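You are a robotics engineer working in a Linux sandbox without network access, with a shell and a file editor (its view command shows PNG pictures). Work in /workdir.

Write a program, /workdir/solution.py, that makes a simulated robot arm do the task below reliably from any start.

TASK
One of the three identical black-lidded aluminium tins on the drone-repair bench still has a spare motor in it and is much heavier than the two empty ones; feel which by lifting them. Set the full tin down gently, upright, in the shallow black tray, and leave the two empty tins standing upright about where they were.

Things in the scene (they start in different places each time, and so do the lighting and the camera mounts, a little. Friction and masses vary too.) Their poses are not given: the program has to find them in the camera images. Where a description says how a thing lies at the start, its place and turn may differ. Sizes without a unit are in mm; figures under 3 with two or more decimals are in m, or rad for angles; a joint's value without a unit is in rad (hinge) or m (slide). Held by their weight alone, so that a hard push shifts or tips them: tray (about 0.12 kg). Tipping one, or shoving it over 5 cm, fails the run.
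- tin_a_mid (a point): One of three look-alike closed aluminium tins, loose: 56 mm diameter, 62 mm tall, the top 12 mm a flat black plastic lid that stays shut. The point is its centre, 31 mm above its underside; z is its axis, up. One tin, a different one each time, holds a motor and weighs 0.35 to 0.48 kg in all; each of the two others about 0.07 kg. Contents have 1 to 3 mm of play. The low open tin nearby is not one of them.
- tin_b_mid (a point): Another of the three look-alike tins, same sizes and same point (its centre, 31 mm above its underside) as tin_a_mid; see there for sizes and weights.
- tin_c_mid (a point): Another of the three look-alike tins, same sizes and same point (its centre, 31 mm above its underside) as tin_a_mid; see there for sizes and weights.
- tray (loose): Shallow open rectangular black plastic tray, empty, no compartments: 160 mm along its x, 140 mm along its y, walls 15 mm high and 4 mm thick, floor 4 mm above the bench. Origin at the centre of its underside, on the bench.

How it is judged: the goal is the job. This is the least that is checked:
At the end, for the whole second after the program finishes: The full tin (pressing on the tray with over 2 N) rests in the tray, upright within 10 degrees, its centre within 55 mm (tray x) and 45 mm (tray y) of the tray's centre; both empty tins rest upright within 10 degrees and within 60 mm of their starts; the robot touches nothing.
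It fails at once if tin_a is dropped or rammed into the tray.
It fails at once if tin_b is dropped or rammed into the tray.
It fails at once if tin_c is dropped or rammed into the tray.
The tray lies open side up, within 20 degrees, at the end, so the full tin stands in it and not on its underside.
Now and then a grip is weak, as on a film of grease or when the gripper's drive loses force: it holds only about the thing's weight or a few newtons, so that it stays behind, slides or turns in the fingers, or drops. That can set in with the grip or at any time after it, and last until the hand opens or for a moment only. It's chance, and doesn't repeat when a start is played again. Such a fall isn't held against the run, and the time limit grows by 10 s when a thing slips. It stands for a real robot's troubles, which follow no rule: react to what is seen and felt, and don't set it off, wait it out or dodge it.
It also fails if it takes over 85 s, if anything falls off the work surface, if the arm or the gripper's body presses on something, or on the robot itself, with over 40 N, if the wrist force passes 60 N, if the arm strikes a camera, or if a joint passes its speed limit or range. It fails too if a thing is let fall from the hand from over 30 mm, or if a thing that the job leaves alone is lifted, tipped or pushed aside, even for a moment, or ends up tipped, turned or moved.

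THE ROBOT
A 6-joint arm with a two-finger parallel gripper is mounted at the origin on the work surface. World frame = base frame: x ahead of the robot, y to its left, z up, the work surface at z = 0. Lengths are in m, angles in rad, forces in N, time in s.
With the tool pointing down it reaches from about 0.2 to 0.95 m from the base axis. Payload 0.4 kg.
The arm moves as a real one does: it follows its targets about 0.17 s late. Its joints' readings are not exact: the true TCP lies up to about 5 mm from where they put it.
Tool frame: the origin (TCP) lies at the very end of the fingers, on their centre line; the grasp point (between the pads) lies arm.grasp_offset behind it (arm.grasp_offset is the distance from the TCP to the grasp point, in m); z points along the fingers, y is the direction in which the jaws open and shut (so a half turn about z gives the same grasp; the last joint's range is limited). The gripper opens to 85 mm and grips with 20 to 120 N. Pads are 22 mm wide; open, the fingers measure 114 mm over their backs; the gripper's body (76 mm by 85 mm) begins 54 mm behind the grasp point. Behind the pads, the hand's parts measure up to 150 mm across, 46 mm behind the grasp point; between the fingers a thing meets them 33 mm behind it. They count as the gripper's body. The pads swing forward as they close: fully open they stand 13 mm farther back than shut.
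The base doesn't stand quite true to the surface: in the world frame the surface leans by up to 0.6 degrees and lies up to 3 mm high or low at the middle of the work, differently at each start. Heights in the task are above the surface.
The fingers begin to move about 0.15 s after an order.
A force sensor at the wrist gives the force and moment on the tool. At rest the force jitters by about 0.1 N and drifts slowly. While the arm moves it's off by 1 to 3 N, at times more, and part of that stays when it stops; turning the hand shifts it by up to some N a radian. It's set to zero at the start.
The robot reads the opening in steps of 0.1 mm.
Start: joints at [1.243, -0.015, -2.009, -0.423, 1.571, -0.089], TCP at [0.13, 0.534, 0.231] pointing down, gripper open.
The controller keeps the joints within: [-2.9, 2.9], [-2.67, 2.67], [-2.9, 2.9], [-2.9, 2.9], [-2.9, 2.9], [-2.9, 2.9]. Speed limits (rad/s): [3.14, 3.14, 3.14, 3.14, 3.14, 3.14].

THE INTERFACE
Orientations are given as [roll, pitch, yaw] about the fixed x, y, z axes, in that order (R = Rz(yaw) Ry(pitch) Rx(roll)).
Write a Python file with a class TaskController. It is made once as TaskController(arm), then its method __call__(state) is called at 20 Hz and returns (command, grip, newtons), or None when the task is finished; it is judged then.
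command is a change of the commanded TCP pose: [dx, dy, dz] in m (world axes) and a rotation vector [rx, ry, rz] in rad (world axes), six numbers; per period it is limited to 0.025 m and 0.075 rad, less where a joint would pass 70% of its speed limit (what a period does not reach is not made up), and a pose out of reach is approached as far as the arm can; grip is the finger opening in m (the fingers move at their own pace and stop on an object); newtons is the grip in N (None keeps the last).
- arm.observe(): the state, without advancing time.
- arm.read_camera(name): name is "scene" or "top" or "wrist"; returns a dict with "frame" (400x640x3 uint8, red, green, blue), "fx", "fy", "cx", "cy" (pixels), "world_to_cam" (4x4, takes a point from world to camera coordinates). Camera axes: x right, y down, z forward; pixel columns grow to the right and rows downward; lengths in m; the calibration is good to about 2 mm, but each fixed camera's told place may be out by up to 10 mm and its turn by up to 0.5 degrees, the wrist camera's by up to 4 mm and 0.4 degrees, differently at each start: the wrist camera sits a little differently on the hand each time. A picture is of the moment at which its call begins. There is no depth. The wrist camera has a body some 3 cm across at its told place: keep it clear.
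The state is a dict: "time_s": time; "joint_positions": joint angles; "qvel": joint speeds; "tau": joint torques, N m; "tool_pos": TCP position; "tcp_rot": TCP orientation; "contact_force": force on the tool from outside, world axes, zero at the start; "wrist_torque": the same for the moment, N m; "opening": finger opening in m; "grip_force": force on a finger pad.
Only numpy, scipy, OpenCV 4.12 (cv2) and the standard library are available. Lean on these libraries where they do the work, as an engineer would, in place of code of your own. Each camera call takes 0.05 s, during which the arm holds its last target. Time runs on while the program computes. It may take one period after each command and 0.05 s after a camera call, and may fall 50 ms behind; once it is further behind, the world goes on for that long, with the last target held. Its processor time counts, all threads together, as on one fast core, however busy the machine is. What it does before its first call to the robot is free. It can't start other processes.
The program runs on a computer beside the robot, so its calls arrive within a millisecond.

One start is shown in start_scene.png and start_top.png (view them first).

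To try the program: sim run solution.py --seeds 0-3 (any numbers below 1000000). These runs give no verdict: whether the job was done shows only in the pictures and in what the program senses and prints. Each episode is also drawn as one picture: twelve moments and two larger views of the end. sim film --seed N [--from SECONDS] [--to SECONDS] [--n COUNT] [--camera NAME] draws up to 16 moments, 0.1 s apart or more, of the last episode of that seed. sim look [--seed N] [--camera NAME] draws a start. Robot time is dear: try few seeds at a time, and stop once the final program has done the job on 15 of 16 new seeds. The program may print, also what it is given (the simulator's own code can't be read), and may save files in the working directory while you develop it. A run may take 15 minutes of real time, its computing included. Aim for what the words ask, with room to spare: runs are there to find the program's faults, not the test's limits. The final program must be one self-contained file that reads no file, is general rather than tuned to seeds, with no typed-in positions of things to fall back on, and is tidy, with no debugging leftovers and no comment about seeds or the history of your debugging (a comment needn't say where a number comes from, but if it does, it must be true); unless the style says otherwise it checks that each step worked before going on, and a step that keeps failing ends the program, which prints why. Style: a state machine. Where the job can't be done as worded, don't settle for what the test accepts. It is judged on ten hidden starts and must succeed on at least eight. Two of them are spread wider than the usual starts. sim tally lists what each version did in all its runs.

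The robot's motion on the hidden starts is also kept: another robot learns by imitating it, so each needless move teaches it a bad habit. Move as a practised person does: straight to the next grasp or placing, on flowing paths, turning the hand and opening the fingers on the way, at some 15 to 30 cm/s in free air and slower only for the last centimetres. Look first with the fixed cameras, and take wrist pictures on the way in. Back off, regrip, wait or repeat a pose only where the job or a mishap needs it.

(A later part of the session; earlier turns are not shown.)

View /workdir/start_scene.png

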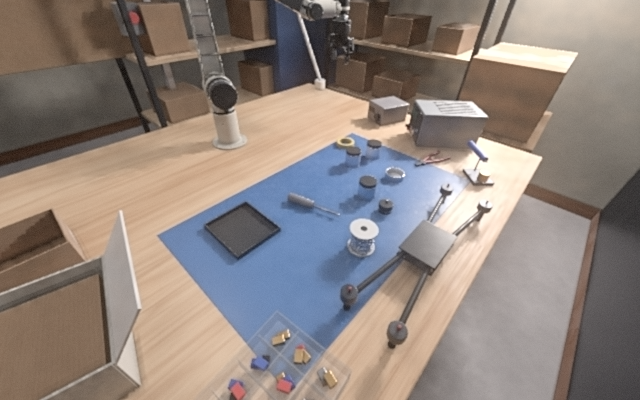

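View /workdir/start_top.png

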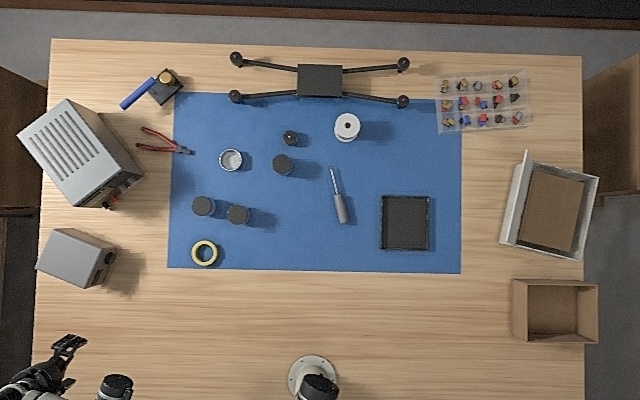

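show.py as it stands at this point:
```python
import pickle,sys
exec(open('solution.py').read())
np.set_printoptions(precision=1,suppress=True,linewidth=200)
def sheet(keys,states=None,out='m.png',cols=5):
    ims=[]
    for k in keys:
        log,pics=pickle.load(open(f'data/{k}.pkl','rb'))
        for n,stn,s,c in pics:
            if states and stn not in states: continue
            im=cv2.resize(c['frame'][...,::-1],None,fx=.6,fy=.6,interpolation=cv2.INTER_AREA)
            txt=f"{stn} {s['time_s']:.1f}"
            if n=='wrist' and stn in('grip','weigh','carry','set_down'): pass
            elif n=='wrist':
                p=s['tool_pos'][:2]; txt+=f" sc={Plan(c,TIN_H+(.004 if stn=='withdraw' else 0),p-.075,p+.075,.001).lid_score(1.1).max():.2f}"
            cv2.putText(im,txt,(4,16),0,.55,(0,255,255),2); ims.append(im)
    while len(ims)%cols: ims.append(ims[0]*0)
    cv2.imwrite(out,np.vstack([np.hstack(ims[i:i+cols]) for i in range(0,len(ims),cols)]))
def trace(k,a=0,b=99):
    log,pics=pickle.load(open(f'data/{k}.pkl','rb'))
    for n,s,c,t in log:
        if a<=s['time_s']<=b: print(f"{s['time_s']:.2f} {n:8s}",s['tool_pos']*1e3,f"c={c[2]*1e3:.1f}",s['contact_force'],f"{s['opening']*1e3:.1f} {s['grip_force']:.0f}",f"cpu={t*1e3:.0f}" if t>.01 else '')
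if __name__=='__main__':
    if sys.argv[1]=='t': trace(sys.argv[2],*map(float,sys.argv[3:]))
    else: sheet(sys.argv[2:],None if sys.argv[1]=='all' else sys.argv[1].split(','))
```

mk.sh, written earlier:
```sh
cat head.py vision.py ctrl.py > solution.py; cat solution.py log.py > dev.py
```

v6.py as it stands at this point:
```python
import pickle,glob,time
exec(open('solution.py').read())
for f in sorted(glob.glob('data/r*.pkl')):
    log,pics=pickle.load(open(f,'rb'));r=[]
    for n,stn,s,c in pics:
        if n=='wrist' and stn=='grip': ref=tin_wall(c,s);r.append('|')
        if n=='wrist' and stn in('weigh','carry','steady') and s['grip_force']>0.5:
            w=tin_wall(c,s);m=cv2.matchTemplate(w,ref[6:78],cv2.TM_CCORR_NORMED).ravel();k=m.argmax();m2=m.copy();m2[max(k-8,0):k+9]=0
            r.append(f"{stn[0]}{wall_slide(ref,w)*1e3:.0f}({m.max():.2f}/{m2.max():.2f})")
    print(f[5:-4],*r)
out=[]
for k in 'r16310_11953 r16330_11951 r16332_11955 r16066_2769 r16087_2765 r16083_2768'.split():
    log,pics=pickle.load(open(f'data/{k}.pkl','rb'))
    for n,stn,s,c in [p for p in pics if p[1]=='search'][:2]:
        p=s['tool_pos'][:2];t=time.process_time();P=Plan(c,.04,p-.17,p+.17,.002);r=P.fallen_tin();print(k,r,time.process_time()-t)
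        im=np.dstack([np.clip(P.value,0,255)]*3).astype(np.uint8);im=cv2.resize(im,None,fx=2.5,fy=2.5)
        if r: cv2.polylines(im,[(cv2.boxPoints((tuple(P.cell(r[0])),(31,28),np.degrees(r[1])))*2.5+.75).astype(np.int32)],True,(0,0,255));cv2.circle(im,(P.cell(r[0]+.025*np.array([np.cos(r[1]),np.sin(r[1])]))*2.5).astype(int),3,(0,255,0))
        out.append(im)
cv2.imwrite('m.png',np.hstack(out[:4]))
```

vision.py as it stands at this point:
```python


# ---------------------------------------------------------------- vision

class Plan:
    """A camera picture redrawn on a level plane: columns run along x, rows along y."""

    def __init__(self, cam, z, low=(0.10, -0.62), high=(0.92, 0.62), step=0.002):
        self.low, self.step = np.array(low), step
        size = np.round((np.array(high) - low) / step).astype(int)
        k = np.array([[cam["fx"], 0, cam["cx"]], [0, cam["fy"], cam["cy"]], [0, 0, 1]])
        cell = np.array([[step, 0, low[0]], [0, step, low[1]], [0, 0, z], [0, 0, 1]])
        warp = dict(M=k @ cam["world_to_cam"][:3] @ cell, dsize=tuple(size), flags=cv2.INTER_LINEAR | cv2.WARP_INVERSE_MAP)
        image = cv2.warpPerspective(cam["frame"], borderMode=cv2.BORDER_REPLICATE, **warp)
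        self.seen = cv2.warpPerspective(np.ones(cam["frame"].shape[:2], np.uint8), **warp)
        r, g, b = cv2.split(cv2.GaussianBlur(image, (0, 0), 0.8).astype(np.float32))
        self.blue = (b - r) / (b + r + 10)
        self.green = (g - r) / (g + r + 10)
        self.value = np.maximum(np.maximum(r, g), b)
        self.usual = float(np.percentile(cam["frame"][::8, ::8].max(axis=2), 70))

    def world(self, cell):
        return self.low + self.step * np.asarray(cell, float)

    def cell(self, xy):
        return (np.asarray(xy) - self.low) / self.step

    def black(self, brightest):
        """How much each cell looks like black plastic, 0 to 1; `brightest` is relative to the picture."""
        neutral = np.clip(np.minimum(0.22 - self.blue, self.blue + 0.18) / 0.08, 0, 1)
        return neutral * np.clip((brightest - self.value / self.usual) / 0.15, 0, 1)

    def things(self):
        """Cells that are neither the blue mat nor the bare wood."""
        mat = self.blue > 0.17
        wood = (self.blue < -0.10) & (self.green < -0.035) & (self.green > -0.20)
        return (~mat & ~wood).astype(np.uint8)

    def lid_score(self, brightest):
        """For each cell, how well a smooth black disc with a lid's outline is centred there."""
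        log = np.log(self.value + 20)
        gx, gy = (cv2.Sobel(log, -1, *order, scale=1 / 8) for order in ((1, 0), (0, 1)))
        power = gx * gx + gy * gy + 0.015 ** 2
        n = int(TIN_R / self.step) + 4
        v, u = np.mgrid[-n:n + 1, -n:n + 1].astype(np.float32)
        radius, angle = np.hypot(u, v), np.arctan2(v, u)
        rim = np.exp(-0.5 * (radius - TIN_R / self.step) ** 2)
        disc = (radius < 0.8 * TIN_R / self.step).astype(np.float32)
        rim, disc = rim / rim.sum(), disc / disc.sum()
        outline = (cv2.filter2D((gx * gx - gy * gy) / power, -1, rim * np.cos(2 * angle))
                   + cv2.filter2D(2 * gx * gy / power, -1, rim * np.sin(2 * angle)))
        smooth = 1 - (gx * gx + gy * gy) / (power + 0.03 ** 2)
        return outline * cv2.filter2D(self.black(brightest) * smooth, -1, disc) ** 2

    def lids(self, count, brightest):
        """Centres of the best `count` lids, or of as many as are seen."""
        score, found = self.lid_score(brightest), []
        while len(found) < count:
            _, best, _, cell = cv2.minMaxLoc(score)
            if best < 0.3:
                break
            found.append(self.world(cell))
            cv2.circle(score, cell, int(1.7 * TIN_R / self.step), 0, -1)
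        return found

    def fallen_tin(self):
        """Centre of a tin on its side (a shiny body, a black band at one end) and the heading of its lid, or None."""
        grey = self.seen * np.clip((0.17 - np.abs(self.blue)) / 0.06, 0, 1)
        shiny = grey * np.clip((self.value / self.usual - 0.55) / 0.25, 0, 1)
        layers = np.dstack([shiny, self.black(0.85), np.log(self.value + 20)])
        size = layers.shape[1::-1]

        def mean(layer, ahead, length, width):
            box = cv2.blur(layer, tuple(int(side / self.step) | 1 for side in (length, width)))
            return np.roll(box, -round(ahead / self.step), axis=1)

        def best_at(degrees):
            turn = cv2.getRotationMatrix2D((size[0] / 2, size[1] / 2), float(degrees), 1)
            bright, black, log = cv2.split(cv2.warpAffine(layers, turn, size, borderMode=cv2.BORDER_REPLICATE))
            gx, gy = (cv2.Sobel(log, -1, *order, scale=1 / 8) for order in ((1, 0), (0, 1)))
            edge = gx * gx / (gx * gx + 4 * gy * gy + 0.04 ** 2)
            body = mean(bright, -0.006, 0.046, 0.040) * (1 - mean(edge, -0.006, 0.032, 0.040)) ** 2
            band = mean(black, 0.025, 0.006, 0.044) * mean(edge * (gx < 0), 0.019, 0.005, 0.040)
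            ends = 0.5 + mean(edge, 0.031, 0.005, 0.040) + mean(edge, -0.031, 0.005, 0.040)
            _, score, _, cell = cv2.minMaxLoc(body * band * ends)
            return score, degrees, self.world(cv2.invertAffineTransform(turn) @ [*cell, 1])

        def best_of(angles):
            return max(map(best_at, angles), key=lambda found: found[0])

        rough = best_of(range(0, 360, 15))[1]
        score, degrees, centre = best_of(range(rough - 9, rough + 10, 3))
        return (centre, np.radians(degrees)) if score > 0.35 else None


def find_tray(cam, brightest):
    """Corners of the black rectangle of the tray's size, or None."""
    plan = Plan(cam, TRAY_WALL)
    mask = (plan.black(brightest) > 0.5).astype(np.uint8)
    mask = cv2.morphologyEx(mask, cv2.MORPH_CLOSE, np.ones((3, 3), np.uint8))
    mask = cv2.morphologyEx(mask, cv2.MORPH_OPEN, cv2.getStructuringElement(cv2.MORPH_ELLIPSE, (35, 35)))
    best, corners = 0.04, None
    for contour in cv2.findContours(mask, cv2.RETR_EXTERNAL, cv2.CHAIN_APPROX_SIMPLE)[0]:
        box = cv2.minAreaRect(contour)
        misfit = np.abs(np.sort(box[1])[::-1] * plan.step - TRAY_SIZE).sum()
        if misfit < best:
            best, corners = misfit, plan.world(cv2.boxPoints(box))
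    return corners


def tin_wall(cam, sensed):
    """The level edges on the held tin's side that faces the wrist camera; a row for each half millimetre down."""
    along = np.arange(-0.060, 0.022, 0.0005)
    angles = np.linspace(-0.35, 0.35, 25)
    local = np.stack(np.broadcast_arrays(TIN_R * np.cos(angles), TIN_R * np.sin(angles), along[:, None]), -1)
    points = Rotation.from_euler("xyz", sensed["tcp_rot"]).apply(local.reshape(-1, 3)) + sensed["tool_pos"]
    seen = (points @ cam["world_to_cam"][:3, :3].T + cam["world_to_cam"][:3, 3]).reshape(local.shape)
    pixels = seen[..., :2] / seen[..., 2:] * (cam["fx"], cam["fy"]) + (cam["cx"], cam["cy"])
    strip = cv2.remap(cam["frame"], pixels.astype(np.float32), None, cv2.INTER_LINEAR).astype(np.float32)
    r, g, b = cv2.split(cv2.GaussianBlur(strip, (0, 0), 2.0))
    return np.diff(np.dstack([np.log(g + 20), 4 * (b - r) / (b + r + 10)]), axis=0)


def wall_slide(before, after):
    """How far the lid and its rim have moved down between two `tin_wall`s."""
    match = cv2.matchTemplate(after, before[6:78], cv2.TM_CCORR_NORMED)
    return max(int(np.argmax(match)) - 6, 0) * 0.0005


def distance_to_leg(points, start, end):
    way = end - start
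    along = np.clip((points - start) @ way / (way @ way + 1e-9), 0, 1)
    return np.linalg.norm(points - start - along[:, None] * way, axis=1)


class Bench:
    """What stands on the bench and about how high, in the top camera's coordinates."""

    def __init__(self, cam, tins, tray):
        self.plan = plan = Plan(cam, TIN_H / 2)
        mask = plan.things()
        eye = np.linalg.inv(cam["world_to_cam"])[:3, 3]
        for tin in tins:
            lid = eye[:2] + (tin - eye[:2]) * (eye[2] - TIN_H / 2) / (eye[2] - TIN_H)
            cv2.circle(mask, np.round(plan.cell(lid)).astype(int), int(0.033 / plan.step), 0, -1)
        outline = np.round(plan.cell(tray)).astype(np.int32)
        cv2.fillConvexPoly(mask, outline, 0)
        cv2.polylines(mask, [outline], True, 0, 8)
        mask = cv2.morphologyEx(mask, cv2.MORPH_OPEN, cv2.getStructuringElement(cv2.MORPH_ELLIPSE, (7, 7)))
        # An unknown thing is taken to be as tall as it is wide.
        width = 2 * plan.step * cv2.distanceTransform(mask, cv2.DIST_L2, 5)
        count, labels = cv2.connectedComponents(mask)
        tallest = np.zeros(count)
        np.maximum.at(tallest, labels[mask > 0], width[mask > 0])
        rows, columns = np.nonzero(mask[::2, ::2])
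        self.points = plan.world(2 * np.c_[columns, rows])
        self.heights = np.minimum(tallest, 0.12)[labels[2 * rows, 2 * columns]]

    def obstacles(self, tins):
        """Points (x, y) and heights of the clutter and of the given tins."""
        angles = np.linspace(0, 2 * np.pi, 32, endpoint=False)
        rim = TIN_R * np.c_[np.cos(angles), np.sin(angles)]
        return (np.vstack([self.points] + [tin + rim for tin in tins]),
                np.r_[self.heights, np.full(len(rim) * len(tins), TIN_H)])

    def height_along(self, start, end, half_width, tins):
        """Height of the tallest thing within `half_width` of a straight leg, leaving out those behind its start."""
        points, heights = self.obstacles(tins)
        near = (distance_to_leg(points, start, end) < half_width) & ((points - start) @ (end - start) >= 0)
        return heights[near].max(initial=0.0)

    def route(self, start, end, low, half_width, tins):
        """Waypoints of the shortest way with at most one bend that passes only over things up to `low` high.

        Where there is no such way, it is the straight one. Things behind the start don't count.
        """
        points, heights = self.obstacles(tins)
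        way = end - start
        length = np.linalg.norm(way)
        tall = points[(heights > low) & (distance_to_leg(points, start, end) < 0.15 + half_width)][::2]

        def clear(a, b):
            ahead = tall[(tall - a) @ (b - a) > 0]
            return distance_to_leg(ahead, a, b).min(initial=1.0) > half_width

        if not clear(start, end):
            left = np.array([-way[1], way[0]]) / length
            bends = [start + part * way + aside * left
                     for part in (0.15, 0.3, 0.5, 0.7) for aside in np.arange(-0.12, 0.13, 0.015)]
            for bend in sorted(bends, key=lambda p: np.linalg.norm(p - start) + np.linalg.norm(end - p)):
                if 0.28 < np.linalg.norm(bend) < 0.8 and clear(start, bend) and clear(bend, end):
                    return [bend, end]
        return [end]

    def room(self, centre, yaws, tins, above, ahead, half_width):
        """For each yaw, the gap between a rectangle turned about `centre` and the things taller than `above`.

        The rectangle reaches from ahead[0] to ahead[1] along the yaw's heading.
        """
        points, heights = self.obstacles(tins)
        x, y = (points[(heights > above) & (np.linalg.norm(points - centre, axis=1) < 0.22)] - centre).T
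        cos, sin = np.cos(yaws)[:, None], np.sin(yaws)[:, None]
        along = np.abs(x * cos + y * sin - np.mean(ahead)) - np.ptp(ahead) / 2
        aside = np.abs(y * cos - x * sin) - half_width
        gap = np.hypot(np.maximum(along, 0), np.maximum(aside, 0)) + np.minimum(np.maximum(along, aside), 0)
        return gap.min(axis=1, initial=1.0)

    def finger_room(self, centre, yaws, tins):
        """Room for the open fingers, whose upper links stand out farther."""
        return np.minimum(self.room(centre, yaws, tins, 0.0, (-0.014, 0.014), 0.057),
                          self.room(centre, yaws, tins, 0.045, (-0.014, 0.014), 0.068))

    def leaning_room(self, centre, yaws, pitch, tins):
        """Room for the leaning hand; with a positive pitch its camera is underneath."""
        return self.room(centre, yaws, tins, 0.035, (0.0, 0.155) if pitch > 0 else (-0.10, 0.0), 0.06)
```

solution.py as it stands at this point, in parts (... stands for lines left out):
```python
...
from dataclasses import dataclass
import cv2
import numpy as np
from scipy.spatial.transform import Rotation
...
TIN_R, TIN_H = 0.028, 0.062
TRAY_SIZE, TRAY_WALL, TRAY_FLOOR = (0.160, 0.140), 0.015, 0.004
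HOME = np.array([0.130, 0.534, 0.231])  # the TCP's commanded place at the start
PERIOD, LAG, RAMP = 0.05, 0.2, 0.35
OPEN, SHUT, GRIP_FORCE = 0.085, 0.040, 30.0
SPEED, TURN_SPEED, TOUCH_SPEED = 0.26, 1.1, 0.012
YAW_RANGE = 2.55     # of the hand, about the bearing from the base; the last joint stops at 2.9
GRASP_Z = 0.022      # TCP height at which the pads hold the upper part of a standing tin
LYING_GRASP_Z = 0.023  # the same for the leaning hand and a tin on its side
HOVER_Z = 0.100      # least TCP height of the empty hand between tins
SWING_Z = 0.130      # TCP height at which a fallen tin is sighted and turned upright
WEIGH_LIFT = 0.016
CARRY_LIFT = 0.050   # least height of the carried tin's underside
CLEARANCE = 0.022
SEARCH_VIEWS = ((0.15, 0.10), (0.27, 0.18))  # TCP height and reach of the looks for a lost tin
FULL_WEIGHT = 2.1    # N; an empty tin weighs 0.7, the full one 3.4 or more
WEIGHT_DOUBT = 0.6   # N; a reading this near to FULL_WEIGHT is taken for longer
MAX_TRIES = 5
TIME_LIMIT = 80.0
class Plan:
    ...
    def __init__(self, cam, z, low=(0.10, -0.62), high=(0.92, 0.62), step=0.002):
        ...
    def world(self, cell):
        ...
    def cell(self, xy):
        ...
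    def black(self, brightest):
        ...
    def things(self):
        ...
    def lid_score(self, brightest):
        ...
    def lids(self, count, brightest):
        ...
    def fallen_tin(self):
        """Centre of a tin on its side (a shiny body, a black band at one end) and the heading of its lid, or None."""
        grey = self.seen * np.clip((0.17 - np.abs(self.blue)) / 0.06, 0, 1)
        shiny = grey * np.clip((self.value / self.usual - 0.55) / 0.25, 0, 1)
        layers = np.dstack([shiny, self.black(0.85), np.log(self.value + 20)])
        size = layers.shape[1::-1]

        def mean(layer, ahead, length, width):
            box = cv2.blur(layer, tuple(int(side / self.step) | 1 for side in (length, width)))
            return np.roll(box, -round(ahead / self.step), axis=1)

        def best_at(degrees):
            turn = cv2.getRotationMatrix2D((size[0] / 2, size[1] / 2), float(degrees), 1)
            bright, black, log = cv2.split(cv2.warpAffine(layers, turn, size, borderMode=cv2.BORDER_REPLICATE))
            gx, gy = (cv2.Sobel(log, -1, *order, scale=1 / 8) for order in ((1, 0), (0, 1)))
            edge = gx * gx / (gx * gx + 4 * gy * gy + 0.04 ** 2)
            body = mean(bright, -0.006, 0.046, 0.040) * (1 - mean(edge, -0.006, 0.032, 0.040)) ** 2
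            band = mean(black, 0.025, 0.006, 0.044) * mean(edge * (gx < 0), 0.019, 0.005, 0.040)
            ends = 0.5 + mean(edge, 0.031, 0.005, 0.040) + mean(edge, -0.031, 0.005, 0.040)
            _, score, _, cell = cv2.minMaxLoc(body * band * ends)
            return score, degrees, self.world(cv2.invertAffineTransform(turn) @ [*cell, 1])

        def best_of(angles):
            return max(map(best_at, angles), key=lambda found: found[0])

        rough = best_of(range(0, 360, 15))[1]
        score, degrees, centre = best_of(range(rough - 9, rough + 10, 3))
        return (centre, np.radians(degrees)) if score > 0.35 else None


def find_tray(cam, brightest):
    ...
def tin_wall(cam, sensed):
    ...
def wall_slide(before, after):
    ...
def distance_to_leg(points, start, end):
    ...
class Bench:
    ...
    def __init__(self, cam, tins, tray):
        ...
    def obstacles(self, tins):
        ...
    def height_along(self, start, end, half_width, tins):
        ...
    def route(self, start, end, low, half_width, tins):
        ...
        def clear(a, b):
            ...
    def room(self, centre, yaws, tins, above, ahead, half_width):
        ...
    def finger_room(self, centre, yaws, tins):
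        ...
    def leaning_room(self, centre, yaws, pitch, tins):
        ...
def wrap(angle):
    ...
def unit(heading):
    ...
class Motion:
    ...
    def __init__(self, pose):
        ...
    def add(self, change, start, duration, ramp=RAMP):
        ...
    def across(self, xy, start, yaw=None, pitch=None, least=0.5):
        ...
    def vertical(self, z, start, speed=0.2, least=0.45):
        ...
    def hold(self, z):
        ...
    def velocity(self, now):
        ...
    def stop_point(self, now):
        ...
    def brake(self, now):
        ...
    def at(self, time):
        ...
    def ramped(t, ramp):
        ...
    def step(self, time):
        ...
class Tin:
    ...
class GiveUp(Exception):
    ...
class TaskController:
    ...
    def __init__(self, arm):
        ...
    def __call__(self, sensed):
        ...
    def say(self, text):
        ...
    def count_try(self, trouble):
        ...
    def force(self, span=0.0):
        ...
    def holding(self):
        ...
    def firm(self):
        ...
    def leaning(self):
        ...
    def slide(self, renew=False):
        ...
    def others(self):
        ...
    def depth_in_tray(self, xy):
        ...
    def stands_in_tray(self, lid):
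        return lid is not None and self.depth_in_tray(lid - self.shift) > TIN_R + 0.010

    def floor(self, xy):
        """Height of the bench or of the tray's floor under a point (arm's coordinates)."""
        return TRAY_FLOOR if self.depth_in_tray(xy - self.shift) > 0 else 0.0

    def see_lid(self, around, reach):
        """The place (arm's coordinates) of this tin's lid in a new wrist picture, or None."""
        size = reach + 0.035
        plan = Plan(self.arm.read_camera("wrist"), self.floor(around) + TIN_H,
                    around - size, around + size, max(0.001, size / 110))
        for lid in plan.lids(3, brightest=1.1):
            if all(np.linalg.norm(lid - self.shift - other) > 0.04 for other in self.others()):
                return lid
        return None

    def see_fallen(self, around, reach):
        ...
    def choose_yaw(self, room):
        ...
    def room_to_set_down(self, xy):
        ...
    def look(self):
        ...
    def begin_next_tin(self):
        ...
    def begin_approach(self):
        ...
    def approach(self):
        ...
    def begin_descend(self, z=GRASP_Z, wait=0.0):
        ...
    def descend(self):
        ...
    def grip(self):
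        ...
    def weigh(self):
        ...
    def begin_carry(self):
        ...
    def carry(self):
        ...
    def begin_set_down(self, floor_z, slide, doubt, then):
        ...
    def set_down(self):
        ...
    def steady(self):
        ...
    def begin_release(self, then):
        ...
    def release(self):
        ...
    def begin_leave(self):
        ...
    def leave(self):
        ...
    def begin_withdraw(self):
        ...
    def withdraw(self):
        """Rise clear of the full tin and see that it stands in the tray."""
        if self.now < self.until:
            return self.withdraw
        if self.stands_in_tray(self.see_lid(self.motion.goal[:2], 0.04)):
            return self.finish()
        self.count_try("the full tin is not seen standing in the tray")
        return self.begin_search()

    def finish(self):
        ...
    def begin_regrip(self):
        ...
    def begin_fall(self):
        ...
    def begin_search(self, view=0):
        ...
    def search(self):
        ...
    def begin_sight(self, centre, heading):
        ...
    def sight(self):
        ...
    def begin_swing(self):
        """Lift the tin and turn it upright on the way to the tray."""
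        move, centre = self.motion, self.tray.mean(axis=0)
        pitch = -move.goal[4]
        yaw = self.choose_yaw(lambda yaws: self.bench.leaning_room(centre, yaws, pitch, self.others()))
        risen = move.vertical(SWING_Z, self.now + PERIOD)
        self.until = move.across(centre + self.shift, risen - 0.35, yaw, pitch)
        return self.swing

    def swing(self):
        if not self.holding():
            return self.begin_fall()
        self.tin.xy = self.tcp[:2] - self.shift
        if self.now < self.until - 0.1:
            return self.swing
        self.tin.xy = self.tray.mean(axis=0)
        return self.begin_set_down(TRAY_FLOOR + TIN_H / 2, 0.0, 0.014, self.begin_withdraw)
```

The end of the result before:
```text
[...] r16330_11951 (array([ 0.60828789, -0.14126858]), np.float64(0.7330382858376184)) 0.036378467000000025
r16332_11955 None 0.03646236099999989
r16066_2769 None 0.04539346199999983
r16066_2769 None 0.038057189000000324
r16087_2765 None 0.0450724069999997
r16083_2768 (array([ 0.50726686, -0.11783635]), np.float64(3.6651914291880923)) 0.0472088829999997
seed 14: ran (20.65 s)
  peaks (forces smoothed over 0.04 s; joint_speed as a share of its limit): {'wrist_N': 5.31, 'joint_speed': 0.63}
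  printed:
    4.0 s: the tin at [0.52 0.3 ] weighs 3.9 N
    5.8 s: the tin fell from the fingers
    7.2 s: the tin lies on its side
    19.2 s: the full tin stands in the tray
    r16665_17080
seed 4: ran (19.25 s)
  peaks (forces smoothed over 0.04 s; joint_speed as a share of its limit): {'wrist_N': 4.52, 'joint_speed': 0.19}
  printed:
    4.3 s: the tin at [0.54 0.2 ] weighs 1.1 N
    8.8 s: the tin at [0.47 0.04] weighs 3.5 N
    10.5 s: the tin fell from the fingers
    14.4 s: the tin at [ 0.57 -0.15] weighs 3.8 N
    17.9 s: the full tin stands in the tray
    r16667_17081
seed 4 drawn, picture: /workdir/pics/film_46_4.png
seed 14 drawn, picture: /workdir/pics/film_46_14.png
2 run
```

```bash
cd /workdir; python3 show.py t r16665_17080 10 19 | awk 'NR%3==0' | cut -c1-90; sim film --seed 14 --from 8 --to 19 --n 12 --camera wrist;  python3 show.py search r16083_2768; python3 - <<'E'
import pickle,numpy as np
log,_=pickle.load(open('/workdir/data/r16665_17080.pkl','rb'));q=np.array([l[1]['joint_positions'] for l in log]);print(q.min(0),q.max(0))
E
```

View /workdir/pics/film_46_14.png

```text
10.10 sight    [332.7 141.1 129.8] c=130.0 [ 0.4  0.4 -0.1] 85.0 0 cpu=21
10.30 descend  [332.4 141.1 130. ] c=130.0 [ 0.2  0.4 -0.1] 85.0 0 
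10.45 descend  [335.1 138.4 130.1] c=130.0 [-0.2  0.5 -0.6] 85.0 0 
10.60 descend  [341.2 137.  130.6] c=130.0 [ 0.1 -0.1  0.2] 85.0 0 
10.75 descend  [349.8 133.8 130.1] c=130.0 [ 0.6  0.7 -0.5] 85.0 0 
10.90 descend  [358.7 131.2 129.9] c=129.9 [-0.2  1.   0.7] 85.0 0 
11.05 descend  [367.7 127.8 129.8] c=122.7 [0.5 1.2 0.9] 85.0 0 
11.20 descend  [373.2 125.1 125.2] c=102.1 [-0.   0.4 -0. ] 85.0 0 
11.35 descend  [373.4 123.1 108.8] c=79.6 [0.6 0.1 0.6] 85.0 0 
11.50 descend  [373.8 122.5  88.2] c=57.1 [-0.7  0.8  0. ] 85.0 0 
11.65 descend  [374.3 121.6  66.3] c=35.1 [ 0.6  1.2 -0.2] 85.0 0 
11.80 descend  [374.5 121.7  44.4] c=23.6 [0.3 0.4 0.1] 85.0 0 
11.95 descend  [375.5 122.2  29.5] c=23.0 [ 2.   1.4 -0.5] 85.0 0 
12.10 grip     [375.1 122.   24.9] c=23.0 [-0.1  0.4 -0.3] 85.0 0 
12.25 grip     [374.8 122.1  23.9] c=23.0 [-0.   0.5 -0.3] 65.9 0 
12.40 swing    [374.8 122.1  24.2] c=23.2 [-0.8  0.2  3.1] 53.9 32 
12.55 swing    [374.8 122.1  24.2] c=34.7 [ 0.1 -0.2  2.3] 53.9 32 
12.70 swing    [374.1 122.9  28.9] c=63.0 [ 0.6  0.6 -5.3] 53.9 31 
12.85 swing    [373.2 122.4  50.8] c=93.0 [ 1.6  1.  -4.4] 53.9 31 
13.00 swing    [373.7 122.6  79.5] c=120.4 [-0.3  1.3 -4.7] 53.9 31 
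13.15 swing    [375.4 120.4 106.8] c=129.9 [-0.2  2.3 -3.5] 53.9 31 
13.30 swing    [383.5 100.8 120.8] c=130.0 [-0.6  0.8 -4.2] 53.9 31 
13.45 swing    [397.9  69.8 123.2] c=130.0 [-0.  -1.4 -3.4] 53.9 31 
13.60 swing    [414.4  35.7 123.1] c=130.0 [ 1.3 -0.3 -3.8] 53.8 33 
13.75 swing    [431.1   1.4 122.8] c=130.0 [-0.9 -0.9 -4.7] 53.8 33 
13.90 swing    [448.4 -33.2 124.2] c=130.0 [ 0.9  0.3 -4.4] 53.8 33 
14.05 swing    [465.5 -67.9 124.6] c=130.0 [ 1.   1.6 -4.7] 53.8 33 
14.20 swing    [ 482.6 -102.6  124.9] c=130.0 [ 0.6  0.1 -5.5] 53.8 33 
14.35 swing    [ 499.4 -138.6  125.1] c=130.0 [-0.   0.7 -4.7] 53.8 33 
14.50 swing    [ 516.8 -173.3  125.4] c=130.0 [-1.3  1.4 -4. ] 53.8 33 
14.65 swing    [ 534.2 -208.3  125.6] c=130.0 [-0.6 -0.9 -4.4] 53.8 33 
14.80 swing    [ 551.7 -243.3  125.8] c=130.0 [-0.4  0.4 -5.3] 53.8 33 
14.95 swing    [ 569.  -278.3  126. ] c=130.0 [-0.5 -0.  -3.1] 53.8 33 
15.10 set_down [ 580.1 -307.9  125.6] c=129.1 [ 1.3 -2.  -4.3] 53.8 34 
15.25 set_down [ 584.8 -317.8  124.7] c=119.9 [ 0.  0. -4.] 53.8 33 
15.40 set_down [ 587.4 -319.8  121.1] c=105.0 [-0.5  0.4 -4. ] 53.8 33 
15.55 set_down [ 590.3 -322.1  111.6] c=90.0 [ 0.4 -0.6 -3.1] 53.8 33 
15.70 set_down [ 589.9 -322.1   96.4] c=75.0 [-0.4  0.5 -4.3] 53.8 33 
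15.85 set_down [ 589.6 -322.2   81. ] c=60.1 [ 0.2  0.7 -4.7] 53.8 33 
16.00 set_down [ 589.4 -322.2   66. ] c=50.1 [-0.9  0.6 -4.6] 53.8 33 
16.15 set_down [ 589.1 -322.    54.1] c=47.6 [-0.3  0.4 -4.6] 53.8 33 
16.30 set_down [ 589.4 -322.1   49.3] c=45.8 [ 0.2  0.5 -4.7] 53.8 33 
16.45 set_down [ 589.5 -322.2   47.2] c=44.0 [ 0.3  0.  -4.3] 53.8 33 
16.60 set_down [ 589.5 -322.2   45.2] c=42.2 [-0.   0.9 -4.2] 53.8 33 
16.75 set_down [ 589.4 -322.1   43.3] c=40.4 [-0.   0.6 -3.8] 53.8 33 
16.90 set_down [ 589.4 -322.1   41.4] c=38.6 [ 0.2 -0.2 -3.5] 53.8 33 
17.05 set_down [ 589.4 -322.1   39.6] c=36.8 [-0.   0.6 -4.1] 53.8 33 
17.20 set_down [ 589.6 -322.3   38.4] c=35.0 [-0.7  0.5 -0.6] 53.8 33 
17.35 release  [ 590.  -322.5   38.3] c=38.3 [-2.   1.1  3.1] 53.8 33 
17.50 release  [ 590.1 -322.3   38.2] c=38.6 [0.1 0.8 0.7] 66.8 0 
17.65 withdraw [ 589.6 -322.    38.1] c=50.1 [ 0.1  0.4 -0.4] 84.8 0 
17.80 withdraw [ 587.3 -320.4   42.3] c=78.3 [-1.1  1.  -1.3] 85.0 0 
17.95 withdraw [ 588.3 -321.2   66.3] c=107.0 [0.4 0.3 0.3] 85.0 0 
18.10 withdraw [ 589.3 -322.1   95.3] c=119.6 [ 1.5  0.2 -0.4] 85.0 0 
18.25 withdraw [ 590.  -324.1  115.4] c=120.0 [-0.1  0.6  0.3] 85.0 0 
18.40 withdraw [ 590.1 -324.6  120.6] c=120.0 [ 0.3 -0.  -0.8] 85.0 0 
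18.55 withdraw [ 590.4 -324.4  121.4] c=120.0 [ 0.3  0.9 -0.9] 85.0 0 
18.70 withdraw [ 590.6 -324.3  121.6] c=120.0 [ 0.1 -0.1  0.3] 85.0 0 
18.85 withdraw [ 590.9 -323.9  121.6] c=120.0 [-0.1  0.7 -0. ] 85.0 0 
19.00 withdraw [ 592.3 -320.1  121.7] c=120.0 [-0.4  0.3 -0.2] 85.0 0 
picture: /workdir/pics/part_1_14.png
[-0.68003949 -0.39293873 -2.76125555 -2.39771248  0.94006117 -2.172053  ] [ 1.24109564  0.80010163 -1.19219558  0.39700432  1.91082453  0.83010561]
```

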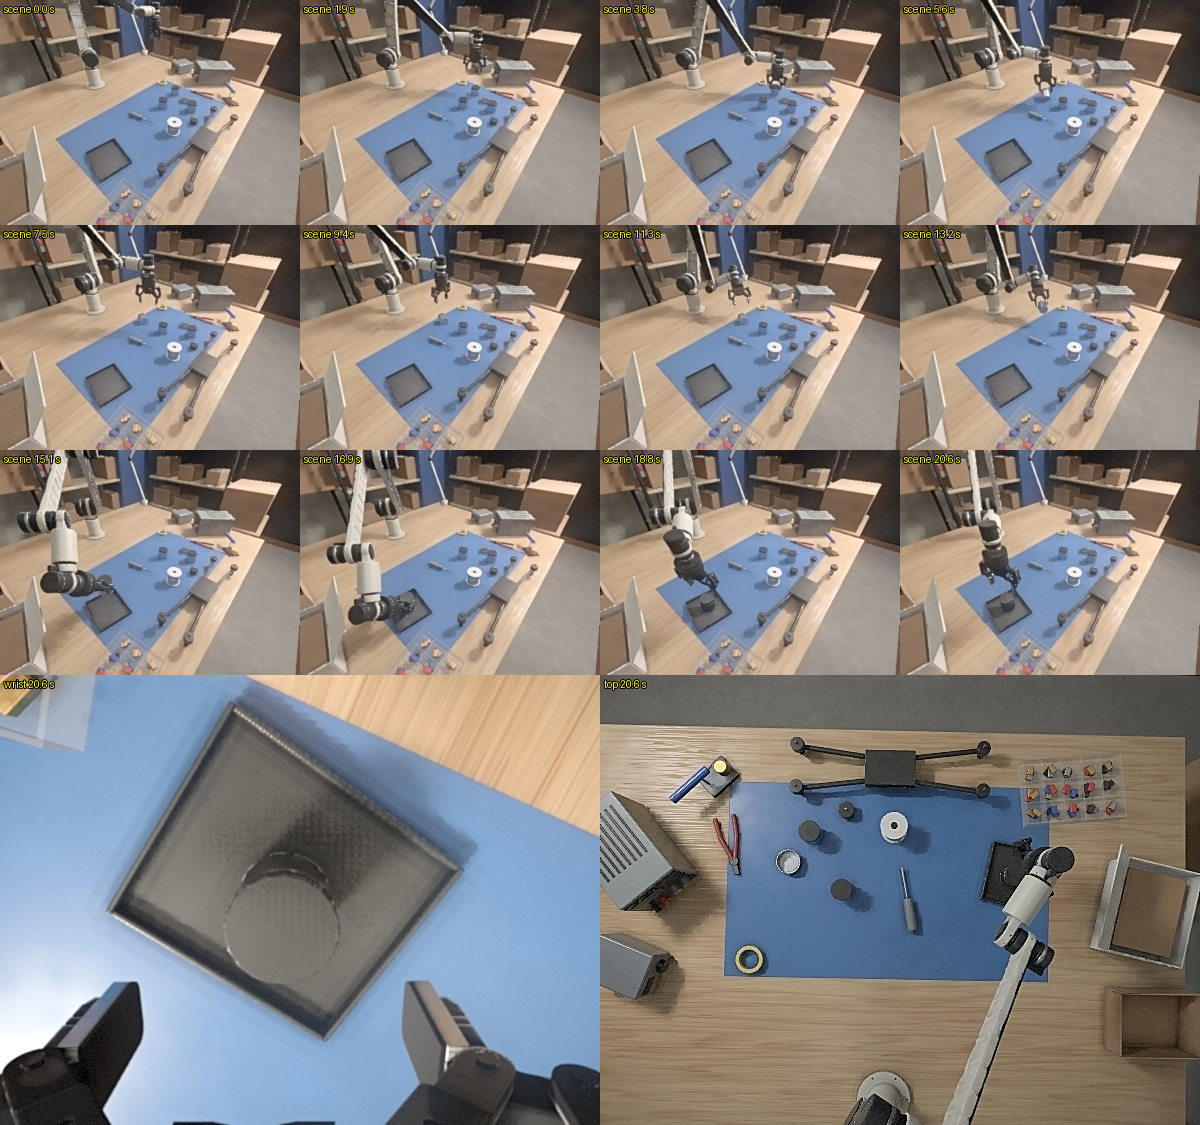

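```bash
cd /workdir; cat > v7.py <<'E'
import pickle,glob
exec(open('solution.py').read().replace("return (centre, np.radians(degrees)) if score > 0.35 else None","return score"))
R={}
for f in sorted(glob.glob('data/r*.pkl')):
    log,pics=pickle.load(open(f,'rb'))
    for n,stn,s,c in pics:
        p=s['tool_pos'][:2]
        if stn in('withdraw','leave','approach','release'):
            R.setdefault(stn,[]).append(round(float(Plan(c,TIN_H+.004*(stn=='withdraw'),p-.085,p+.085,.001).lid_score(1.1).max()),2))
        if stn=='withdraw': R.setdefault('fallen',[]).append(round(Plan(c,.046,p-.15,p+.15).fallen_tin(),2))
for k,v in R.items(): print(k,sorted(v))
E
python3 v7.py
```

```text
approach [0.52, 0.66, 0.66, 0.67, 0.72, 0.73, 0.73, 0.73, 0.73, 0.73, 0.73, 0.73, 0.74, 0.76, 0.76, 0.77, 0.77, 0.77, 0.77, 0.78, 0.78, 0.78, 0.79, 0.79, 0.79, 0.79, 0.8, 0.8, 0.8, 0.8, 0.8, 0.81, 0.81, 0.81, 0.82, 0.82, 0.82, 0.82, 0.82, 0.82, 0.82, 0.82, 0.83, 0.83, 0.83, 0.83, 0.83, 0.83, 0.84, 0.84, 0.84, 0.85, 0.85, 0.85, 0.85, 0.85, 0.87, 0.87]
withdraw [0.38, 0.38, 0.4, 0.41, 0.41, 0.41, 0.41, 0.42, 0.43, 0.43, 0.43, 0.43, 0.44, 0.45, 0.45, 0.47, 0.47, 0.48, 0.48, 0.49, 0.49, 0.5, 0.51, 0.52, 0.53, 0.56, 0.59, 0.61]
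fallen [0.06, 0.08, 0.1, 0.1, 0.1, 0.1, 0.1, 0.13, 0.14, 0.15, 0.17, 0.21, 0.23, 0.24, 0.27, 0.29, 0.32, 0.34, 0.35, 0.38, 0.38, 0.4, 0.42, 0.47, 0.56, 0.57, 0.68, 1.1]
release [0.54, 0.54, 0.56, 0.63]
leave [0.8, 0.8, 0.84]
```

```bash
cd /workdir; python3 - <<'E'
def rep(a,b):
    global s
    assert a in s,a
    s=s.replace(a,b)
s=open('vision.py').read()
rep('''            band = mean(black''','''            body *= mean(gy * gy / (gy * gy + 4 * gx * gx + 0.02 ** 2), -0.006, 0.036, 0.036)   # round, not flat
            band = mean(black''')
rep("(self.value / self.usual - 0.55) / 0.25","(self.value / self.usual - 0.6) / 0.3")
rep("def lids(self, count, brightest):","def lids(self, count, brightest, least=0.3):");rep("best < 0.3","best < least")
open('vision.py','w').write(s)
s=open('ctrl.py').read()
rep("def see_lid(self, around, reach):","def see_lid(self, around, reach, least=0.3):")
rep("plan.lids(3, brightest=1.1)","plan.lids(3, 1.1, least)")
rep("if self.stands_in_tray(self.see_lid(self.motion.goal[:2], 0.04)):","if self.stands_in_tray(self.see_lid(self.motion.goal[:2], 0.015, least=0.22)):   # black on black is faint")
rep('''        yaw = self.choose_yaw(lambda yaws: self.bench.leaning_room(centre, yaws, pitch, self.others()))
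''','''        x, y = (np.mean(self.others(), axis=0) - centre) * np.sign(pitch)

        def room(yaws):
            """Leaning away from the tins would put the wrist over the tall things around the mat."""
            inwards = 0.02 * (1 + np.cos(yaws - np.arctan2(y, x)))
            return np.minimum(inwards, self.bench.leaning_room(centre, yaws, pitch, self.others()))

        yaw = self.choose_yaw(room)
''')
rep("TRAY_FLOOR + TIN_H / 2, 0.0, 0.014","TRAY_FLOOR + TIN_H / 2, 0.0, 0.012")
open('ctrl.py','w').write(s)
E
sh mk.sh; cat >> v7.py <<'E'
for k in 'r16310_11953 r16330_11951 r16665_17080 r16083_2768'.split():
    log,pics=pickle.load(open(f'data/{k}.pkl','rb'))
    print(k,[round(Plan(c,.042,s['tool_pos'][:2]-.17,s['tool_pos'][:2]+.17).fallen_tin(),2) for n,stn,s,c in pics if stn in('search','sight')])
E
python3 v7.py | tail -7
```

```text
fallen [0.01, 0.01, 0.01, 0.02, 0.02, 0.02, 0.02, 0.02, 0.02, 0.02, 0.02, 0.02, 0.03, 0.03, 0.03, 0.03, 0.05, 0.05, 0.06, 0.06, 0.08, 0.09, 0.11, 0.12, 0.12, 0.14, 0.14, 0.14]
release [0.54, 0.54, 0.56, 0.63]
leave [0.8, 0.8, 0.84]
r16310_11953 [0.43, 0.41]
r16330_11951 [0.76, 0.75]
r16665_17080 [0.42, 0.43, 0.5]
r16083_2768 [0.11]
```

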